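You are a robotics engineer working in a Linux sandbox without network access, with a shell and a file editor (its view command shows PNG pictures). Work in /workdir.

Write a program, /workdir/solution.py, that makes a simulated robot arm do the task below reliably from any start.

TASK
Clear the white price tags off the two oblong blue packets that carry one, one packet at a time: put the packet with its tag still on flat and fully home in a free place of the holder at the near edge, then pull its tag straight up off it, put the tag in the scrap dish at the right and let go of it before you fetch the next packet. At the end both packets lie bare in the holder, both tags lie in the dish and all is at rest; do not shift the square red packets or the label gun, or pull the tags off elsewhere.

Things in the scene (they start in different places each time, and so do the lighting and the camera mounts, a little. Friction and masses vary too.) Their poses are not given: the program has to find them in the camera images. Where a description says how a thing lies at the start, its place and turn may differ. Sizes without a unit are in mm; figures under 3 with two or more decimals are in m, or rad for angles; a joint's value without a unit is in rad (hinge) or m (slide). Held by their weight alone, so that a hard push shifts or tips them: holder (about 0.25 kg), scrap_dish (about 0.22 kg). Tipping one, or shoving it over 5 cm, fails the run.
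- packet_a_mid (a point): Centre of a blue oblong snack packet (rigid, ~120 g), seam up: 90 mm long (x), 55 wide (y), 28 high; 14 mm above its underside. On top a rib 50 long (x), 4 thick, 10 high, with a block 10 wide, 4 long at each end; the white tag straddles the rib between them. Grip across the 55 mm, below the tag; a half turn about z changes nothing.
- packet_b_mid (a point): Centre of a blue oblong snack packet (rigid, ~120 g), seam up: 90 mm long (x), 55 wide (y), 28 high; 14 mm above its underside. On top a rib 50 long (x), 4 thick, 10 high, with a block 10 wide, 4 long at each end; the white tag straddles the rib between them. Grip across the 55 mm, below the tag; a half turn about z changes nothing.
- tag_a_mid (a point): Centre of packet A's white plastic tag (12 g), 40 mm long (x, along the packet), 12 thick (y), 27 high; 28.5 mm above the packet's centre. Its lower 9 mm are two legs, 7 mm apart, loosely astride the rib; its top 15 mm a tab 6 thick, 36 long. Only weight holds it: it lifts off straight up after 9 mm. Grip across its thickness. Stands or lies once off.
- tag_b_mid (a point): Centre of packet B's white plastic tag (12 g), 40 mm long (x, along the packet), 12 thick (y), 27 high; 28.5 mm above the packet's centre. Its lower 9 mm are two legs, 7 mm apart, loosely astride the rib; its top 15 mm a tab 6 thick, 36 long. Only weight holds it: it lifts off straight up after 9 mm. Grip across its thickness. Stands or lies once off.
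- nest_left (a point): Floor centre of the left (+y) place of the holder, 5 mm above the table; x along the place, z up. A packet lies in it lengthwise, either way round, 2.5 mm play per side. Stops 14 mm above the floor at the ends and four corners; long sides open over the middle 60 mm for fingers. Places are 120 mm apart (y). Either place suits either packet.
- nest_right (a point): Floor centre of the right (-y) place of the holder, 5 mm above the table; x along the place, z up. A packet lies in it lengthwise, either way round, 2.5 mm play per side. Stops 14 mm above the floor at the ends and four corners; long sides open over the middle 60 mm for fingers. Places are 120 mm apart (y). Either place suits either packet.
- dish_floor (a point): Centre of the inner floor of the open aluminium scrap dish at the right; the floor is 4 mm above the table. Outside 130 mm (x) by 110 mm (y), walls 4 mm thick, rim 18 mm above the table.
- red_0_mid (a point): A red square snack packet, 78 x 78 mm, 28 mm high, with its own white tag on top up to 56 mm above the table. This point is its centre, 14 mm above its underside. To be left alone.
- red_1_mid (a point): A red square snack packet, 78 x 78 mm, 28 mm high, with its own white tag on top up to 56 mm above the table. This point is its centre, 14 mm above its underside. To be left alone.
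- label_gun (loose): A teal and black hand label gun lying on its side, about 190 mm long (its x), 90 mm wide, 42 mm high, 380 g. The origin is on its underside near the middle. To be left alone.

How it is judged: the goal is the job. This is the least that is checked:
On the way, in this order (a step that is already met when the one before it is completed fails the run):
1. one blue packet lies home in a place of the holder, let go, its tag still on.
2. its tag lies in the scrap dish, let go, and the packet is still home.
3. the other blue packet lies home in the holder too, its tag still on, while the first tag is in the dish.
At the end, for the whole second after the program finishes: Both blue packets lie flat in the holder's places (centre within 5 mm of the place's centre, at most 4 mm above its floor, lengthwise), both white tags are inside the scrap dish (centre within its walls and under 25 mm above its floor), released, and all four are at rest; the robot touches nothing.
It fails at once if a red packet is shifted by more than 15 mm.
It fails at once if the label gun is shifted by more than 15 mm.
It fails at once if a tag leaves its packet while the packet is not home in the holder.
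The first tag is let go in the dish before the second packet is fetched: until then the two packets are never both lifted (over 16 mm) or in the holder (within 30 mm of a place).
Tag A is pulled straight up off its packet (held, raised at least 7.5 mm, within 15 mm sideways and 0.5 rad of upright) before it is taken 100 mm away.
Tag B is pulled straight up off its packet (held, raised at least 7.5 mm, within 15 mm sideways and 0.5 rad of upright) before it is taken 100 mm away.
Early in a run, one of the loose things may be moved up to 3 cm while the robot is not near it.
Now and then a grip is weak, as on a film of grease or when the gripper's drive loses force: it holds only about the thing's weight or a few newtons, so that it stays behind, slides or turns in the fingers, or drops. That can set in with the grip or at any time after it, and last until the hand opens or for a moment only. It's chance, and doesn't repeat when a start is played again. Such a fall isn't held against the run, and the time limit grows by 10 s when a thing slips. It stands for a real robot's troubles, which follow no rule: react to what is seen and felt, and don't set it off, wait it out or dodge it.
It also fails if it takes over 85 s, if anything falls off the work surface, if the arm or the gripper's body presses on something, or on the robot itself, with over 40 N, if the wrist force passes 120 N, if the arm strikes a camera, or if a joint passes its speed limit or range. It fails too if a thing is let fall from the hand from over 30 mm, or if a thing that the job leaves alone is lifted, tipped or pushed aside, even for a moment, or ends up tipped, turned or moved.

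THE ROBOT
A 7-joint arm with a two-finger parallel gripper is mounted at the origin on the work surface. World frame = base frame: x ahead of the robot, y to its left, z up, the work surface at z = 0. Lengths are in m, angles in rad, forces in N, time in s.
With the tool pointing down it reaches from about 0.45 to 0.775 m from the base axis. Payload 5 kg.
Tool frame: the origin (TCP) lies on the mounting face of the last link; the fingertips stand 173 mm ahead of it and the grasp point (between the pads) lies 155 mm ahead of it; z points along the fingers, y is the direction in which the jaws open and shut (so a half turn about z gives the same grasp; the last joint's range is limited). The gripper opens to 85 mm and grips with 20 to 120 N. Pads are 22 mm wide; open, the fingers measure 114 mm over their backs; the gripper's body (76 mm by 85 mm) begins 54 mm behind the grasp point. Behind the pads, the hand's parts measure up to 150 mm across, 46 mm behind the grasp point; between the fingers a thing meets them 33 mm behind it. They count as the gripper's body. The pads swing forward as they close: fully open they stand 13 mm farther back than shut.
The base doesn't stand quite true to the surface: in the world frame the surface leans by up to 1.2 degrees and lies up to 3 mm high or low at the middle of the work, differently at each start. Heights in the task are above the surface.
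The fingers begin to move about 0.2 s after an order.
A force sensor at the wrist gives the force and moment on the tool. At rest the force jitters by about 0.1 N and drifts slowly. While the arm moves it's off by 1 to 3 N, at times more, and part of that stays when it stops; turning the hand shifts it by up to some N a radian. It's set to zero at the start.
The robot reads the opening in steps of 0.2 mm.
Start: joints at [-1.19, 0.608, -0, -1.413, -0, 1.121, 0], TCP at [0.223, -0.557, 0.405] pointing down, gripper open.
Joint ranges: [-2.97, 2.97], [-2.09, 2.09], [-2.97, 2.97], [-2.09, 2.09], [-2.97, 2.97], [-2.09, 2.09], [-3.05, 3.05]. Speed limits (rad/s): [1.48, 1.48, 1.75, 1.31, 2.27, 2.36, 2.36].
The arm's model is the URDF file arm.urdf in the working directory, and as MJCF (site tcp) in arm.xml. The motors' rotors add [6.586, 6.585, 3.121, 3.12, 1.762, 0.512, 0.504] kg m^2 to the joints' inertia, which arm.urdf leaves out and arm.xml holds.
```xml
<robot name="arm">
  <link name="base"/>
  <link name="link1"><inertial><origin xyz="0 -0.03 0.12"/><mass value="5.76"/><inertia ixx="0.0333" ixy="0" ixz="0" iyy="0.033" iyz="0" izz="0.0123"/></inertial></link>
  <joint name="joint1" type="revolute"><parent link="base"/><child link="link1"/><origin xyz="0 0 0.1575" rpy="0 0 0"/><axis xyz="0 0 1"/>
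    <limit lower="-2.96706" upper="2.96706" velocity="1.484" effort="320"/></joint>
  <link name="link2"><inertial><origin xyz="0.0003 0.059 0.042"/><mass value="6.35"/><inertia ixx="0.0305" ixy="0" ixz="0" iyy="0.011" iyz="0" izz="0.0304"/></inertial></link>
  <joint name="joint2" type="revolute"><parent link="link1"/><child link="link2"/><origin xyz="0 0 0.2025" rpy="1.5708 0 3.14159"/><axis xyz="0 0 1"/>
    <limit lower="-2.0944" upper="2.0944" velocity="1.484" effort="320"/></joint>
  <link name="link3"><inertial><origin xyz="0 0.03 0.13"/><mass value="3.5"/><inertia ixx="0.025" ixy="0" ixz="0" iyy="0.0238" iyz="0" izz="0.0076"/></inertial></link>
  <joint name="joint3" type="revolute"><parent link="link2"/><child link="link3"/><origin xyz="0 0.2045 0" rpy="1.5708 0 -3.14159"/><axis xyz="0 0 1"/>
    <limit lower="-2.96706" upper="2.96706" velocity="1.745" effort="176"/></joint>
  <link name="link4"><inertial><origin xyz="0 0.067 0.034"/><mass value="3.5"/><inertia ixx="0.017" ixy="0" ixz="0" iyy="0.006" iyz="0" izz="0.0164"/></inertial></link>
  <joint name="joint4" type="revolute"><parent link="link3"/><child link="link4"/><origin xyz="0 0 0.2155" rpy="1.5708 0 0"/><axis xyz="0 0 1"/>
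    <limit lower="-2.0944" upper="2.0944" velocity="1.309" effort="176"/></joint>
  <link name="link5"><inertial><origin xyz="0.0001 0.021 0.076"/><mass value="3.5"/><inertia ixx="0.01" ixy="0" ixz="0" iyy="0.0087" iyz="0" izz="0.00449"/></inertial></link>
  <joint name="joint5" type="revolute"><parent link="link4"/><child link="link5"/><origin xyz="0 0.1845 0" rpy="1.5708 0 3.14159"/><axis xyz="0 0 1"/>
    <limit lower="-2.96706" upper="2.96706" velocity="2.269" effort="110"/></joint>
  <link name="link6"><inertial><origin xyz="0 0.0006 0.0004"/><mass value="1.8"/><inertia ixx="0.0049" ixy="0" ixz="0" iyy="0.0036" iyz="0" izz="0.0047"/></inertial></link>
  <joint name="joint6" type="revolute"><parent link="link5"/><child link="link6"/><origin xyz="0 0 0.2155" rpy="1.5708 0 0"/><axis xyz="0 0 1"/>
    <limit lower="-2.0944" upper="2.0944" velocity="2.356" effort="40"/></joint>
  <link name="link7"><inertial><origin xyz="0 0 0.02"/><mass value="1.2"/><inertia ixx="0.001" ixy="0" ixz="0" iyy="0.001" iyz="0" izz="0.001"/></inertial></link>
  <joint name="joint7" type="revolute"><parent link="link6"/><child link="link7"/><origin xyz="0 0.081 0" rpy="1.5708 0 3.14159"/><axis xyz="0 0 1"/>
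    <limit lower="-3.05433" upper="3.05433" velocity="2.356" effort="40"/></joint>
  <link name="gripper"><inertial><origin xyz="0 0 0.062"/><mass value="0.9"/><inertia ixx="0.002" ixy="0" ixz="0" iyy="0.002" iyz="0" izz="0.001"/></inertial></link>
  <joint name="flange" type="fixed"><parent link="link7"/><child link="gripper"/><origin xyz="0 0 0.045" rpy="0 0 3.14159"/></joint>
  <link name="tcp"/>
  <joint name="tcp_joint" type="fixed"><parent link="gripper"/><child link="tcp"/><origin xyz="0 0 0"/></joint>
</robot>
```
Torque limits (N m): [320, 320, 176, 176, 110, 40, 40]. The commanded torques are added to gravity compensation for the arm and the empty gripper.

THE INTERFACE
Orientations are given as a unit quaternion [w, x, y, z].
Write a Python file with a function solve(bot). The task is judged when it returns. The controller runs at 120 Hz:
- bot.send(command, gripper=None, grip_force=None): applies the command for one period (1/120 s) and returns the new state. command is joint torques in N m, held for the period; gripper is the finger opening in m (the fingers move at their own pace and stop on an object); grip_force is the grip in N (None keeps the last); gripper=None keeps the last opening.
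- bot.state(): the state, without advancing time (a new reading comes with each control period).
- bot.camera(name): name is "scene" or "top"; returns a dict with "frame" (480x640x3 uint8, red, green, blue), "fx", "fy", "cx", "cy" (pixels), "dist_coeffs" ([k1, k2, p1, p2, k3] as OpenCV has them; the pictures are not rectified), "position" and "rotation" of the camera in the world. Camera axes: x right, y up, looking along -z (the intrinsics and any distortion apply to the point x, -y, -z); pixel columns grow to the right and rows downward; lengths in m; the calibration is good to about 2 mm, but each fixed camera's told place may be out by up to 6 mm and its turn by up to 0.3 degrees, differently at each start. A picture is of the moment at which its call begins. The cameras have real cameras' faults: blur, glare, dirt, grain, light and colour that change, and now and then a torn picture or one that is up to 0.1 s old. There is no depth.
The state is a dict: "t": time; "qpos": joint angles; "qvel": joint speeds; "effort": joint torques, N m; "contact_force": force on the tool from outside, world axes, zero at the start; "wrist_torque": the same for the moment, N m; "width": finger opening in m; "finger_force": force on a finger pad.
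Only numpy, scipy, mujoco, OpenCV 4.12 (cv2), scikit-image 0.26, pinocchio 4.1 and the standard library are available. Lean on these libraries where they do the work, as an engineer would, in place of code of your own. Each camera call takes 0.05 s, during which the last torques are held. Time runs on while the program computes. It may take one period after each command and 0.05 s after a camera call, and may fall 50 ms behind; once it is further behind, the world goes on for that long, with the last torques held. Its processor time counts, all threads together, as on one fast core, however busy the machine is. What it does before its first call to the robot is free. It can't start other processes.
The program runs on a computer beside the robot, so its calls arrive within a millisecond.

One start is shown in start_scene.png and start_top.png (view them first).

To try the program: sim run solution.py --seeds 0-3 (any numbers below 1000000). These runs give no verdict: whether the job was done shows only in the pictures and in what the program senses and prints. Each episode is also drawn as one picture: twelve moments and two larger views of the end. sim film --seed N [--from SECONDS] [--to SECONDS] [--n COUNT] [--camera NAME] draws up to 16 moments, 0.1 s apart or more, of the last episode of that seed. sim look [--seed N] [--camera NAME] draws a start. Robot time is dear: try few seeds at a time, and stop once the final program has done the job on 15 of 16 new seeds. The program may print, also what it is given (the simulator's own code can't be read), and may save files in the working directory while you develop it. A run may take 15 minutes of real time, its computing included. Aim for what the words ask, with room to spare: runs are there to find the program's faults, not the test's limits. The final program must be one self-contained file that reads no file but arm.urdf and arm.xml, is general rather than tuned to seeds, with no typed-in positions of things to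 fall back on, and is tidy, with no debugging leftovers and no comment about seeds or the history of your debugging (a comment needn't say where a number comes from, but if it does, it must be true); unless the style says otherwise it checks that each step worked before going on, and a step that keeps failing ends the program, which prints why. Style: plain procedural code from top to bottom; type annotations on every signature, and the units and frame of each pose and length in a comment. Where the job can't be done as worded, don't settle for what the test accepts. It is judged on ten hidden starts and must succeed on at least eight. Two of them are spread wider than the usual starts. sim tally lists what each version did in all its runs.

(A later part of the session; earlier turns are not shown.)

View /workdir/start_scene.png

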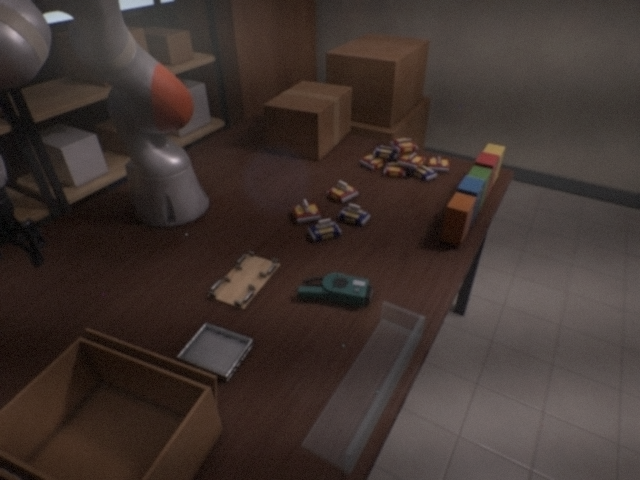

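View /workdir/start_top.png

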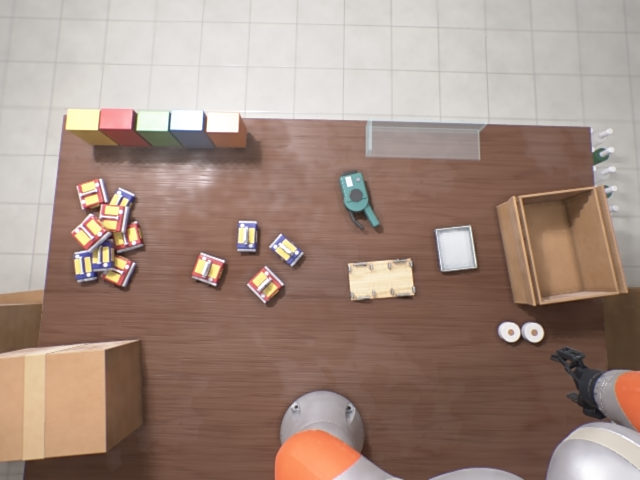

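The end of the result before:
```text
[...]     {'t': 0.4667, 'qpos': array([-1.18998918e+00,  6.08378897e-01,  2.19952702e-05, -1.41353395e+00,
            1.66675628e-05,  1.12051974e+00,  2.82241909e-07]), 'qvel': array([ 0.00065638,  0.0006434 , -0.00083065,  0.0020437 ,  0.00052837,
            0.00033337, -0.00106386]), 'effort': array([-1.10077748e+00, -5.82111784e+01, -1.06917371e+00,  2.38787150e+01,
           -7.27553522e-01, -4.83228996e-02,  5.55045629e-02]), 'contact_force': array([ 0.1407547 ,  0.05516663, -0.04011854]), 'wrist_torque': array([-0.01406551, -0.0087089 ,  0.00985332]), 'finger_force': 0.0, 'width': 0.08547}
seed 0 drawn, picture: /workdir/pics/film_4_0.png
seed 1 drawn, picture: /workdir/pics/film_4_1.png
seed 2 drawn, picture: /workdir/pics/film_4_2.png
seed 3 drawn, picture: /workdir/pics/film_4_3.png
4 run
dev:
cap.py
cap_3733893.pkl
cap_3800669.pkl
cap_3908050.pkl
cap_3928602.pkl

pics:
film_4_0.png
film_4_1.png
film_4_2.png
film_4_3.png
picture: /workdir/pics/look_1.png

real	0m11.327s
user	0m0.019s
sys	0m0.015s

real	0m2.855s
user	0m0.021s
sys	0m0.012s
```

```bash
cd /workdir; for s in $(seq 6 28); do sim look --seed $s --camera top; done >/dev/null; ls pics; python3 -c "
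import cv2,numpy as np
ims=[cv2.imread(f'pics/look_{i}.png') for i in range(1,25)]
print(ims[0].shape)
ims=[i[100:380,60:560] for i in ims]
cv2.imwrite('/tmp/a.png',np.vstack([np.hstack(ims[i*4:i*4+4]) for i in range(6)]))"
```

View /tmp/a.png

View /workdir/pics/film_4_0.png

```text
film_4_0.png
film_4_1.png
film_4_2.png
film_4_3.png
look_1.png
look_10.png
look_11.png
look_12.png
look_13.png
look_14.png
look_15.png
look_16.png
look_17.png
look_18.png
look_19.png
look_2.png
look_20.png
look_21.png
look_22.png
look_23.png
look_24.png
look_3.png
look_4.png
look_5.png
look_6.png
look_7.png
look_8.png
look_9.png
(480, 640, 3)
```

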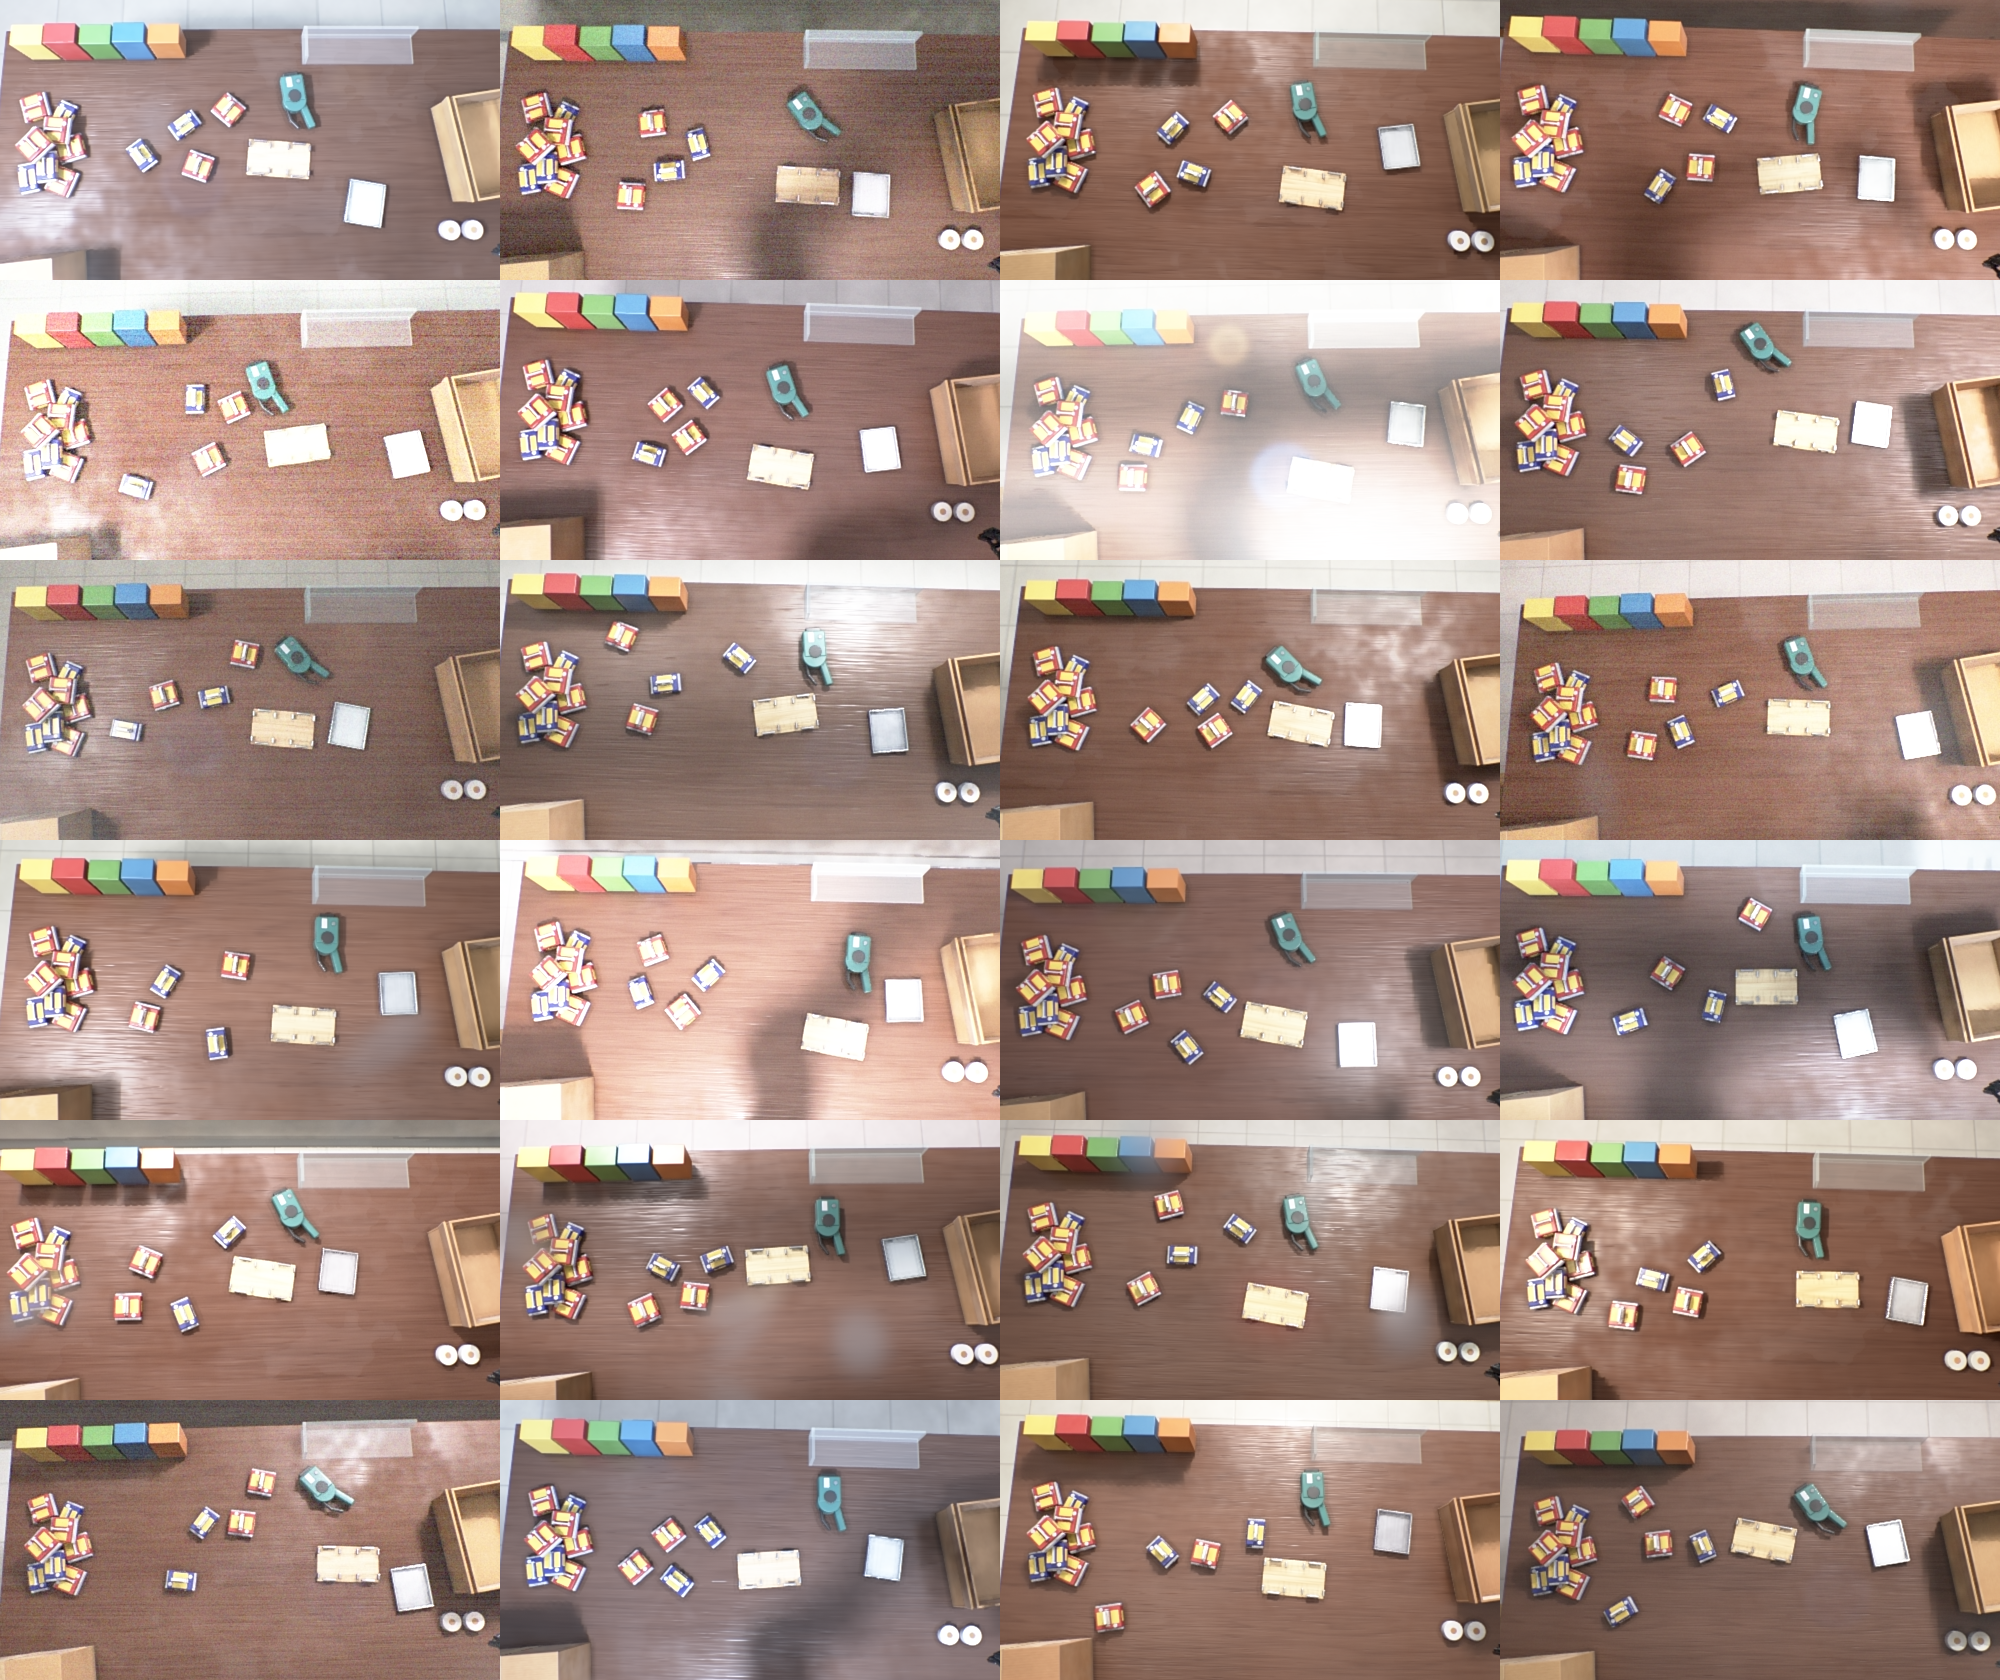

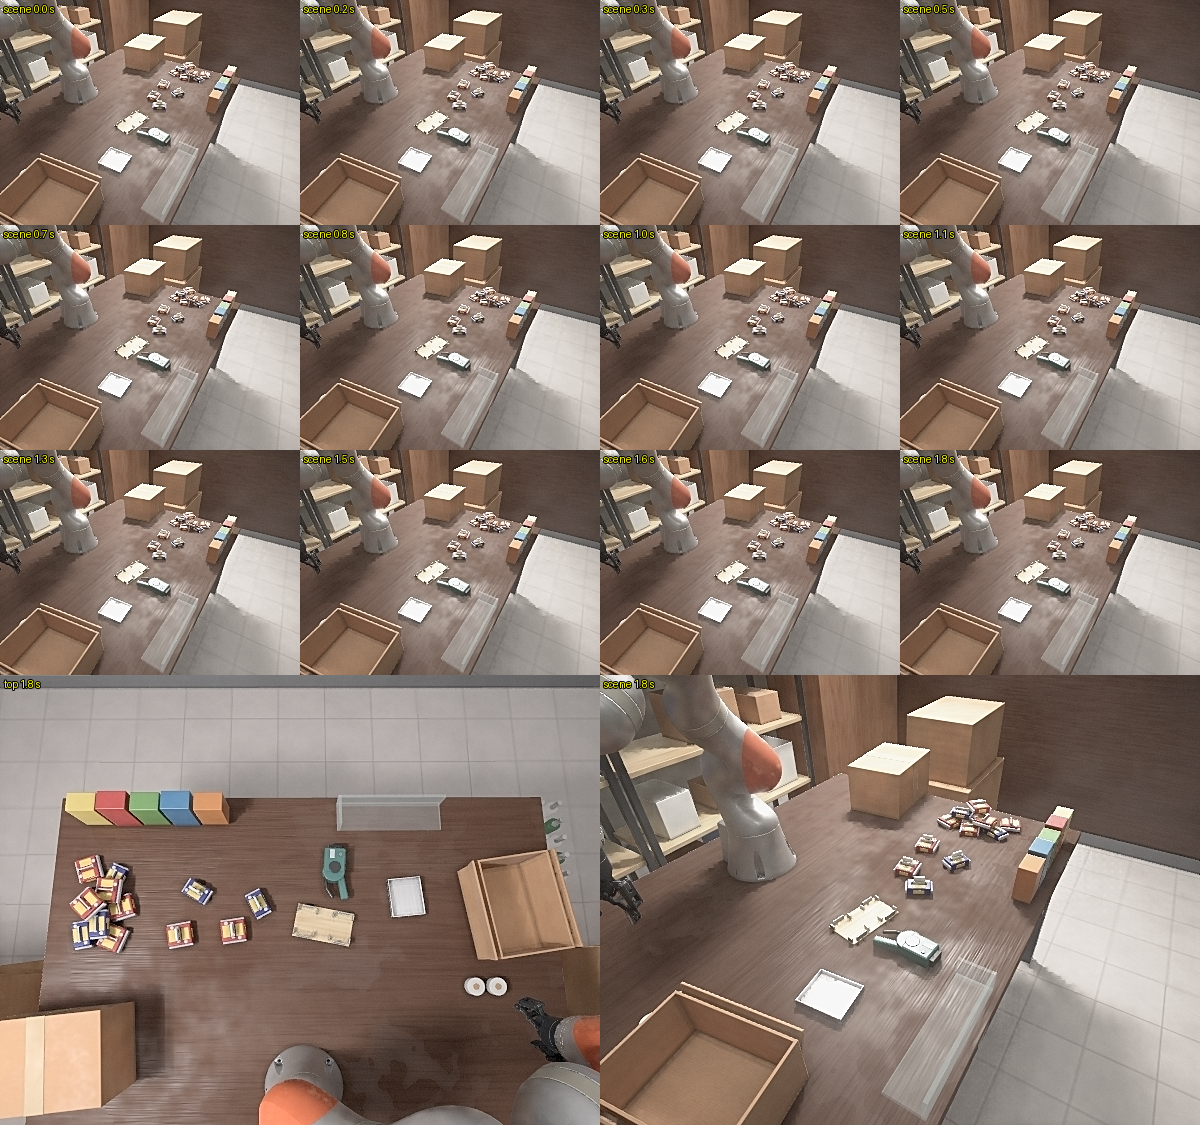

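```bash
cd /workdir; for s in $(seq 5 28); do sim look --seed $s --camera scene; done >/dev/null; python3 -c "
import cv2,numpy as np
ims=[cv2.imread(f'pics/look_{i}.png') for i in range(25,49)]
ims=[i[130:410,130:463] for i in ims]
cv2.imwrite('/tmp/a.png',np.vstack([np.hstack(ims[i*6:i*6+6]) for i in range(4)]))"
cat > dev/o.py <<'E'
import pickle,glob,cv2,numpy as np
from scipy.spatial.transform import Rotation as Ro
def proj(c,P):
    R=Ro.from_quat(c['rotation'],scalar_first=True).as_matrix()@np.diag([1,-1,-1])
    p=(P-c['position'])@R; x=p[...,0]/p[...,2];y=p[...,1]/p[...,2];r=x*x+y*y
    k1,k2,p1,p2,k3=c['dist_coeffs'];f=1+r*(k1+r*(k2+r*k3))
    return np.stack([c['fx']*(x*f+2*p1*x*y+p2*(r+2*x*x))+c['cx'],c['fy']*(y*f+p1*(r+2*y*y)+2*p2*x*y)+c['cy']],-1)
rows=[]
for f in sorted(glob.glob('dev/cap_*.pkl')):
    d=pickle.load(open(f,'rb')); r=[]
    for n in('top','scene'):
        cs=[c for m,c in d if m==n]; im=np.mean([c['frame'] for c in cs],0).astype(np.float32)
        print(f,n,[c['frame'].mean().round(1) for c in cs],np.std(cs[0]['frame'].astype(float)-cs[1]['frame']), np.ptp([c['position'] for c in cs],axis=0))
        X,Y=np.meshgrid(np.arange(.9,.25,-.0015),np.arange(.8,-.7,-.0015),indexing='ij')
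        uv=proj(cs[0],np.stack([X,Y,0*X+.005],-1)).astype(np.float32)
        r.append(cv2.remap(im,uv,None,cv2.INTER_CUBIC))
    rows.append(np.hstack(r))
cv2.imwrite('/tmp/b.png',np.vstack(rows)[...,::-1].clip(0,255).astype(np.uint8))
E
python3 dev/o.py
```

View /tmp/a.png

View /tmp/b.png

```text
dev/cap_3733893.pkl top [np.float64(152.3), np.float64(155.4), np.float64(146.9), np.float64(146.0)] 2.1613630774912544 [0. 0. 0.]
dev/cap_3733893.pkl scene [np.float64(60.8), np.float64(60.9), np.float64(60.8), np.float64(60.8)] 3.8437304777608947 [0. 0. 0.]
dev/cap_3800669.pkl top [np.float64(141.6), np.float64(142.8), np.float64(142.4), np.float64(143.5)] 7.305104689646011 [0. 0. 0.]
dev/cap_3800669.pkl scene [np.float64(47.2), np.float64(47.2), np.float64(47.1), np.float64(47.1)] 4.3786369524475965 [0. 0. 0.]
dev/cap_3908050.pkl top [np.float64(130.7), np.float64(135.7), np.float64(135.7), np.float64(135.3)] 1.8059811787973719 [0. 0. 0.]
dev/cap_3908050.pkl scene [np.float64(57.8), np.float64(57.4), np.float64(58.6), np.float64(57.9)] 5.089778879238665 [0. 0. 0.]
dev/cap_3928602.pkl top [np.float64(178.8), np.float64(178.7), np.float64(186.9), np.float64(177.3)] 0.6865574972233601 [0. 0. 0.]
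dev/cap_3928602.pkl scene [np.float64(34.4), np.float64(34.5), np.float64(34.2), np.float64(34.3)] 4.692029666171845 [0. 0. 0.]
```

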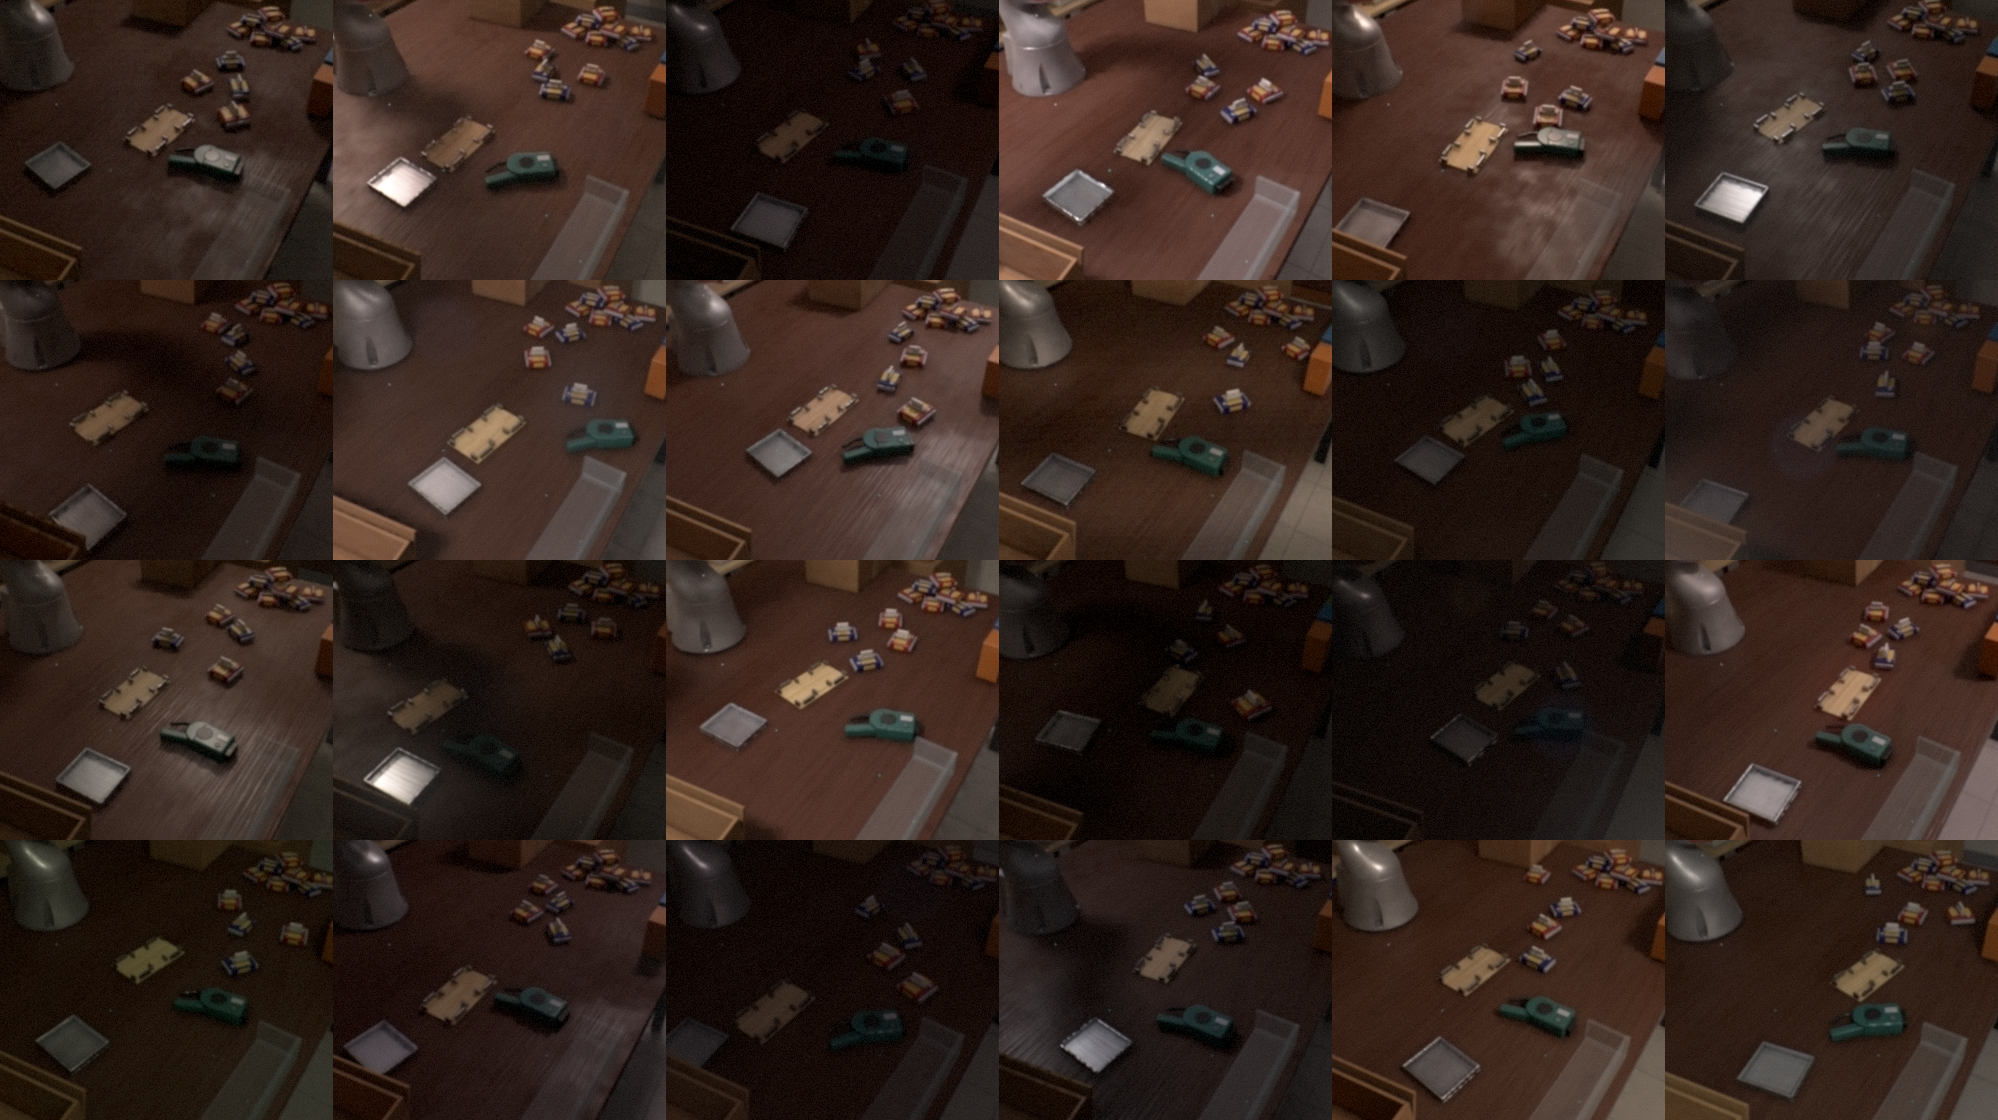

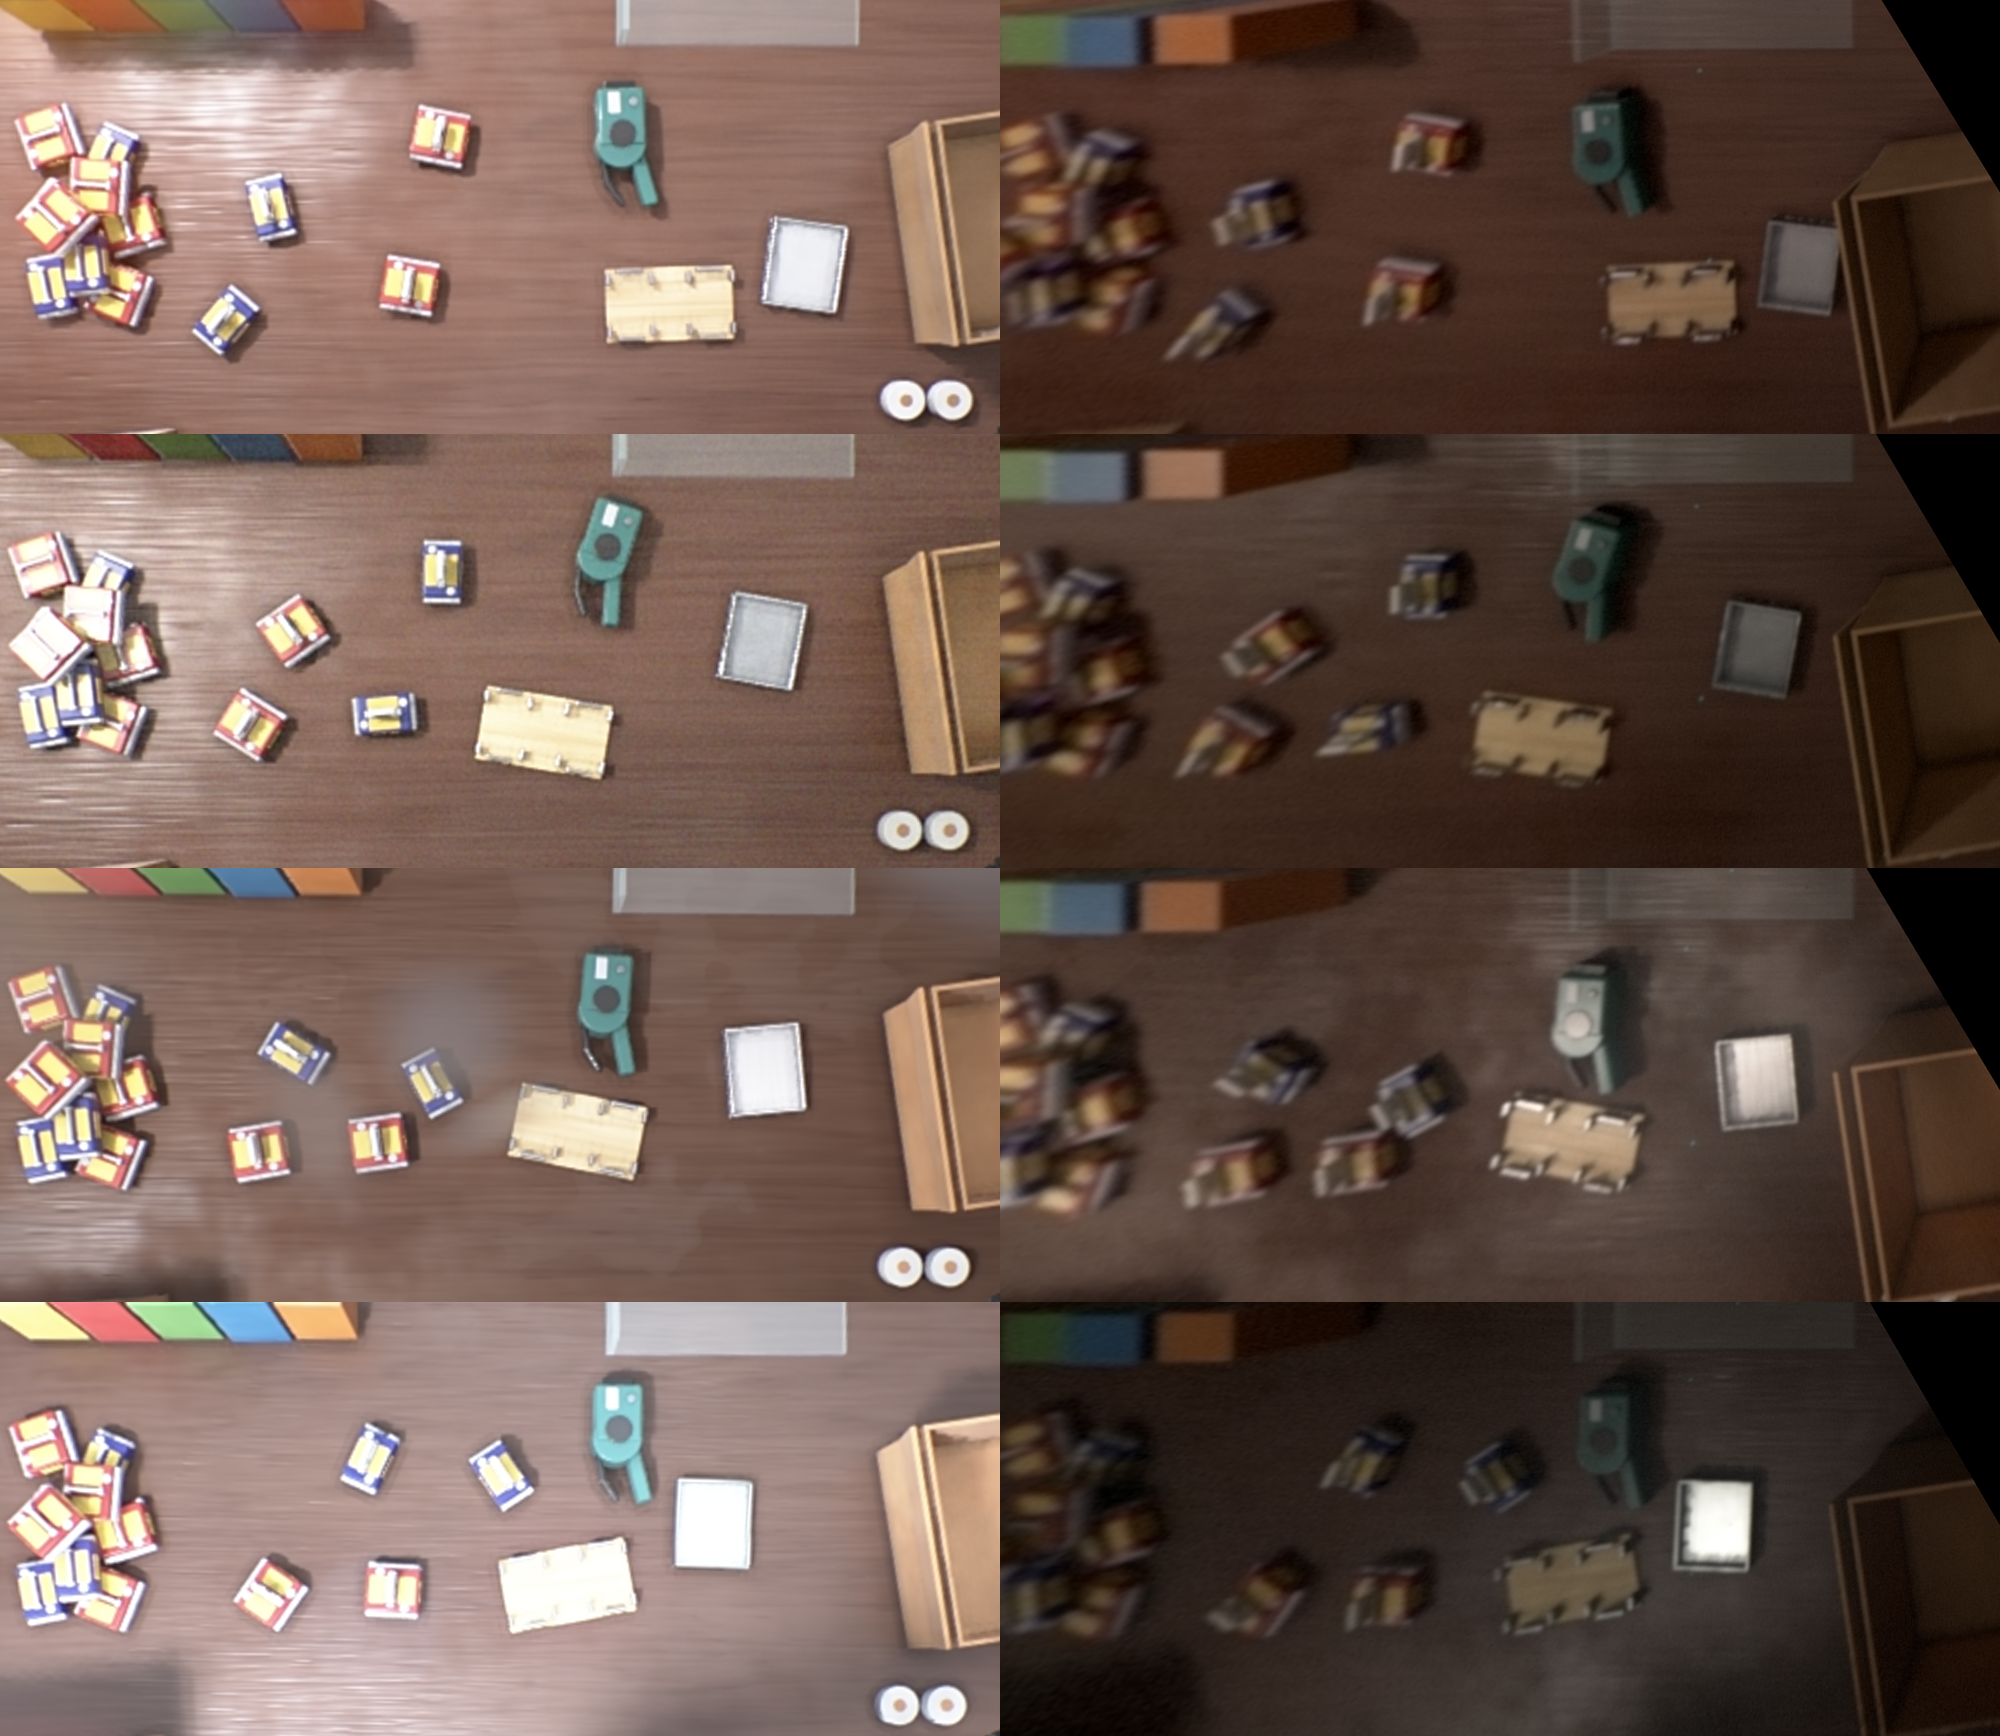

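```bash
cd /workdir; cat > dev/motion.py <<'E'
# ---------------------------------------------------------------- arm motion

def load_arm(bot: Any) -> Arm:
    """Load the model and take the present joint angles as the first set point."""
    model = mujoco.MjModel.from_xml_path("arm.xml")
    state = bot.state()
    arm = Arm(bot, model, mujoco.MjData(model), state, np.array(state["qpos"]))
    arm.pos, arm.rot, _ = kinematics(arm, arm.q)
    return arm


def kinematics(arm: Arm, q: Array) -> tuple[Array, Array, Array]:
    """Grasp point (m, world), tool axes (world) and 6x7 Jacobian at joint angles q (rad)."""
    model, data = arm.model, arm.data
    data.qpos[:] = q
    mujoco.mj_kinematics(model, data)
    mujoco.mj_comPos(model, data)
    rot = data.site_xmat[0].reshape(3, 3).copy()
    pos = data.site_xpos[0] + GRASP_POINT * rot[:, 2]
    jac = np.zeros((6, 7))
    mujoco.mj_jac(model, data, jac[:3], jac[3:], pos, model.site_bodyid[0])
    return pos, rot, jac


def measured_pose(arm: Arm) -> tuple[Array, Array]:
    """Grasp point (m, world) and tool axes (world) from the joint encoders."""
    return kinematics(arm, arm.state["qpos"])[:2]


def ik_step(arm: Arm, q: Array, pos: Array, rot: Array) -> Array:
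    """One damped Newton step (rad) towards the pose (m, world), keeping the elbow up."""
    now, axes, jac = kinematics(arm, q)
    error = np.concatenate([pos - now, pin.log3(rot @ axes.T)])
    inverse = jac.T @ np.linalg.inv(jac @ jac.T + 1e-5 * np.eye(6))
    posture = np.array([0, 0, -0.03 * q[2], 0, 0, 0, 0])
    step = inverse @ (error - jac @ posture) + posture
    return np.clip(q + step, -JOINT_RANGE, JOINT_RANGE) - q


def tick(arm: Arm, pos: Array, rot: Array) -> None:
    """Track the grasp point pos (m, world) and tool axes rot (world) for one period."""
    step = ik_step(arm, arm.q, pos, rot)
    speed = step / DT / max(1.0, np.max(np.abs(step) / DT / (0.85 * JOINT_SPEED)))
    accel = np.clip((speed - arm.speed) / DT, -12.0, 12.0)
    error = arm.q - arm.state["qpos"]
    arm.integral = np.clip(arm.integral + KI * DT * error, -KI_LIMIT, KI_LIMIT)
    arm.data.qpos[:] = arm.state["qpos"]
    arm.data.qvel[:] = arm.speed
    arm.data.qacc[:] = accel + KP * error + KD * (arm.speed - arm.state["qvel"]) + arm.integral
    mujoco.mj_inverse(arm.model, arm.data)
    arm.q, arm.speed, arm.pos, arm.rot = arm.q + speed * DT, speed, pos, rot
    torque = np.clip(arm.data.qfrc_inverse, -JOINT_TORQUE, JOINT_TORQUE)
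    arm.state = arm.bot.send(torque, gripper=arm.opening, grip_force=arm.grip)


def hold(arm: Arm, seconds: float) -> Array:
    """Stand still; return the mean force (N) and moment (N m) on the tool, world axes."""
    readings = []
    for _ in range(max(1, round(seconds / DT))):
        tick(arm, arm.pos, arm.rot)
        readings.append(np.concatenate([arm.state["contact_force"], arm.state["wrist_torque"]]))
    return np.mean(readings, axis=0)


def move(arm: Arm, pos: Array, rot: Array, pace: float = 1.0,
         stop: Callable[[], bool] | None = None) -> bool:
    """Move the grasp point to pos (m, world) on an arc about the base; False if stop() cut it short."""
    start, start_rot = arm.pos, arm.rot
    first = np.array([np.hypot(*start[:2]), np.arctan2(start[1], start[0]), start[2]])
    last = np.array([np.hypot(*pos[:2]), np.arctan2(pos[1], pos[0]), pos[2]])
    turn = pin.log3(rot @ start_rot.T)

    def pose_at(share: float) -> tuple[Array, Array]:
        radius, azimuth, height = first + share * (last - first)
        return (np.array([radius * np.cos(azimuth), radius * np.sin(azimuth), height]),
                pin.exp3(share * turn) @ start_rot)

    q, slowest = arm.q, 0.0
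    for share in np.linspace(0.1, 1.0, 10):
        step = ik_step(arm, q, *pose_at(share))
        q, slowest = q + step, max(slowest, 10 * np.max(np.abs(step) / JOINT_SPEED))
    seconds = max(2.6 * slowest, 1.9 * np.sqrt(np.linalg.norm(pos - start)),
                  0.8 * np.sqrt(np.linalg.norm(turn)), 0.15) / pace
    for s in np.linspace(0.0, 1.0, int(seconds / DT) + 2)[1:]:
        tick(arm, *pose_at(s ** 3 * (10 - 15 * s + 6 * s * s)))
        if stop is not None and stop():
            return False
    return True
E
cat > dev/head0.py <<'E'
from __future__ import annotations
from dataclasses import dataclass, field
from typing import Any, Callable
import numpy as np, mujoco, pinocchio as pin, cv2, pickle
Array=np.ndarray
DT=1/120; GRASP_POINT=.155
JOINT_RANGE=np.array([2.97,2.09,2.97,2.09,2.97,2.09,3.05])-.025
JOINT_SPEED=np.array([1.48,1.48,1.75,1.31,2.27,2.36,2.36]); JOINT_TORQUE=np.array([320,320,176,176,110,40,40.])
KP,KD,KI,KI_LIMIT=900.,50.,5000.,3.
class Arm:
    def __init__(s,bot,model,data,state,q):
        s.bot,s.model,s.data,s.state,s.q=bot,model,data,state,q
        s.speed=np.zeros(7);s.integral=np.zeros(7);s.opening=.085;s.grip=40.
        model.opt.gravity[:]=0; model.opt.disableflags|=mujoco.mjtDisableBit.mjDSBL_CONSTRAINT
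E
cat dev/head0.py dev/motion.py > dev/e1.py; cat >> dev/e1.py <<'E'
LOG=[]
_t=tick
def tick(arm,pos,rot):
    _t(arm,pos,rot); s=arm.state
    LOG.append(np.r_[s['t'],pos,measured_pose(arm)[0],s['contact_force'],s['wrist_torque'],s['width'],s['finger_force'],arm.q-s['qpos'],s['qpos'],arm.integral])
def down(yaw): return pin.exp3(np.array([0,0,yaw]))@np.diag([-1.,1,-1])
def solve(bot):
    arm=load_arm(bot); print(arm.rot.round(2)); shots=[]
    def shot():
        hold(arm,.15); p,R=measured_pose(arm); fr=[]
        for n in('top','top','top','scene'):
            fr.append(bot.camera(n)); hold(arm,.03)
        shots.append((p,R,arm.state['width'],fr)); print(arm.state['t'],(p-arm.pos).round(5),(measured_pose(arm)[0]-p).round(5),arm.q.round(2))
    shot()
    arm.opening=.05
    def side(az,tilt): return pin.exp3(np.array([0,0,az]))@pin.exp3(np.array([tilt,0,0]))@down(-np.pi/2)
    for xy,t in(((.47,-.25),.8),((.70,-.0),.95),((.5,.35),-.7)):
        az=np.arctan2(xy[1],xy[0]); 
        move(arm,np.array([*xy,max(arm.pos[2]*.6,.10)]),side(az,t)); move(arm,np.array([*xy,.10]),arm.rot); shot()
    arm.opening=0
    hold(arm,.8);shot()
    for xy in((.74,.3),(.44,-.38)):
        az=np.arctan2(xy[1],xy[0]); 
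        move(arm,np.array([*xy,.11]),down(az)); move(arm,np.array([*xy,.035]),arm.rot)
        f0=hold(arm,.1)
        for i in range(200):
            tick(arm,arm.pos-[0,0,.02*DT],arm.rot)
            if arm.state['contact_force'][2]-f0[2]>5: break
        print('touch',arm.state['t'],measured_pose(arm)[0],hold(arm,.2)-f0)
        move(arm,np.array([*xy,.11]),arm.rot)
    pickle.dump((shots,np.array(LOG)),open('/workdir/dev/e1_%d.pkl'%int(shots[0][3][0]['position'][0]*1e7),'wb'))
E
sim run dev/e1.py --seeds 0-1
```

```text
seed 0: ran (28.17 s)
  peaks (forces smoothed over 0.04 s; joint_speed as a share of its limit): {'wrist_N': 8.37, 'joint_speed': 0.79}
  printed:
    [[ 0.37 -0.93 -0.  ]
     [-0.93 -0.37  0.  ]
     [-0.   -0.   -1.  ]]
    0.4833 [-1.e-05  0.e+00 -1.e-05] [2.28e-03 8.20e-04 8.00e-05] [-1.19  0.61  0.   -1.41  0.    1.12  0.  ]
    3.8833 [ 1.e-05 -1.e-05  9.e-05] [-1.07e-03 -3.29e-03 -2.00e-05] [-0.89  0.91  0.05 -1.6   0.79  1.13 -2.46]
    6.2917 [-1.e-05 -1.e-05  0.e+00] [0.00196 0.00062 0.00261] [-0.32  1.27  0.02 -0.88  0.87  1.46 -2.21]
    10.8167 [-0.e+00 -1.e-05  0.e+00] [-0.00023 -0.001   -0.00096] [ 0.93  0.98 -0.04 -1.36 -0.7   1.14 -0.87]
    12.1 [-0. -0.  0.] [-0.0026   0.00046 -0.00194] [ 0.9   0.98 -0.01 -1.36 -0.73  1.16 -0.85]
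    touch 18.1083 [0.74000803 0.30001422 0.02405326] [-0.50602417  0.17266701  3.83470058  0.02689245  0.12703514  0.00569073]
    touch 26.0917 [ 0.44000339 -0.38000174  0.01669864] [-3.00051555e-01  3.86872074e-01  4.82565763e+00  1.33474392e-01
      9.28348701e-02  3.38478982e-03]
seed 1: ran (28.42 s)
  peaks (forces smoothed over 0.04 s; joint_speed as a share of its limit): {'wrist_N': 7.23, 'joint_speed': 0.79}
  printed:
    [[ 0.37 -0.93 -0.  ]
     [-0.93 -0.37  0.  ]
     [-0.   -0.   -1.  ]]
    0.4833 [-2.e-05 -1.e-05 -0.e+00] [ 0.00133  0.00067 -0.0002 ] [-1.19  0.61  0.   -1.41  0.    1.12 -0.  ]
    3.8833 [ 1.e-05 -4.e-05  1.e-04] [-0.00096 -0.00161 -0.00062] [-0.89  0.91  0.05 -1.6   0.79  1.13 -2.46]
    6.2917 [-1.e-05 -1.e-05 -2.e-05] [ 0.00072 -0.00125  0.00133] [-0.32  1.27  0.02 -0.88  0.87  1.46 -2.21]
    10.8167 [-0.e+00 -0.e+00 -1.e-05] [-0.0017  -0.00015 -0.00216] [ 0.93  0.98 -0.04 -1.36 -0.7   1.14 -0.87]
    12.1 [-1.e-05  2.e-05 -0.e+00] [0.00041 0.00141 0.00107] [ 0.9   0.98 -0.01 -1.36 -0.73  1.16 -0.85]
    touch 18.55 [0.73998527 0.30000637 0.01518887] [-3.49332505e-01 -8.91105153e-02  3.13279993e+00 -3.04219757e-02
      1.05631093e-01 -6.18764545e-04]
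    touch 26.35 [ 0.4399892  -0.37999392  0.02100289] [-0.47086028  0.10578388  3.92951269  0.0434598   0.11133088  0.00396999]
seed 0 drawn, picture: /workdir/pics/film_6_0.png
seed 1 drawn, picture: /workdir/pics/film_6_1.png
2 run
```

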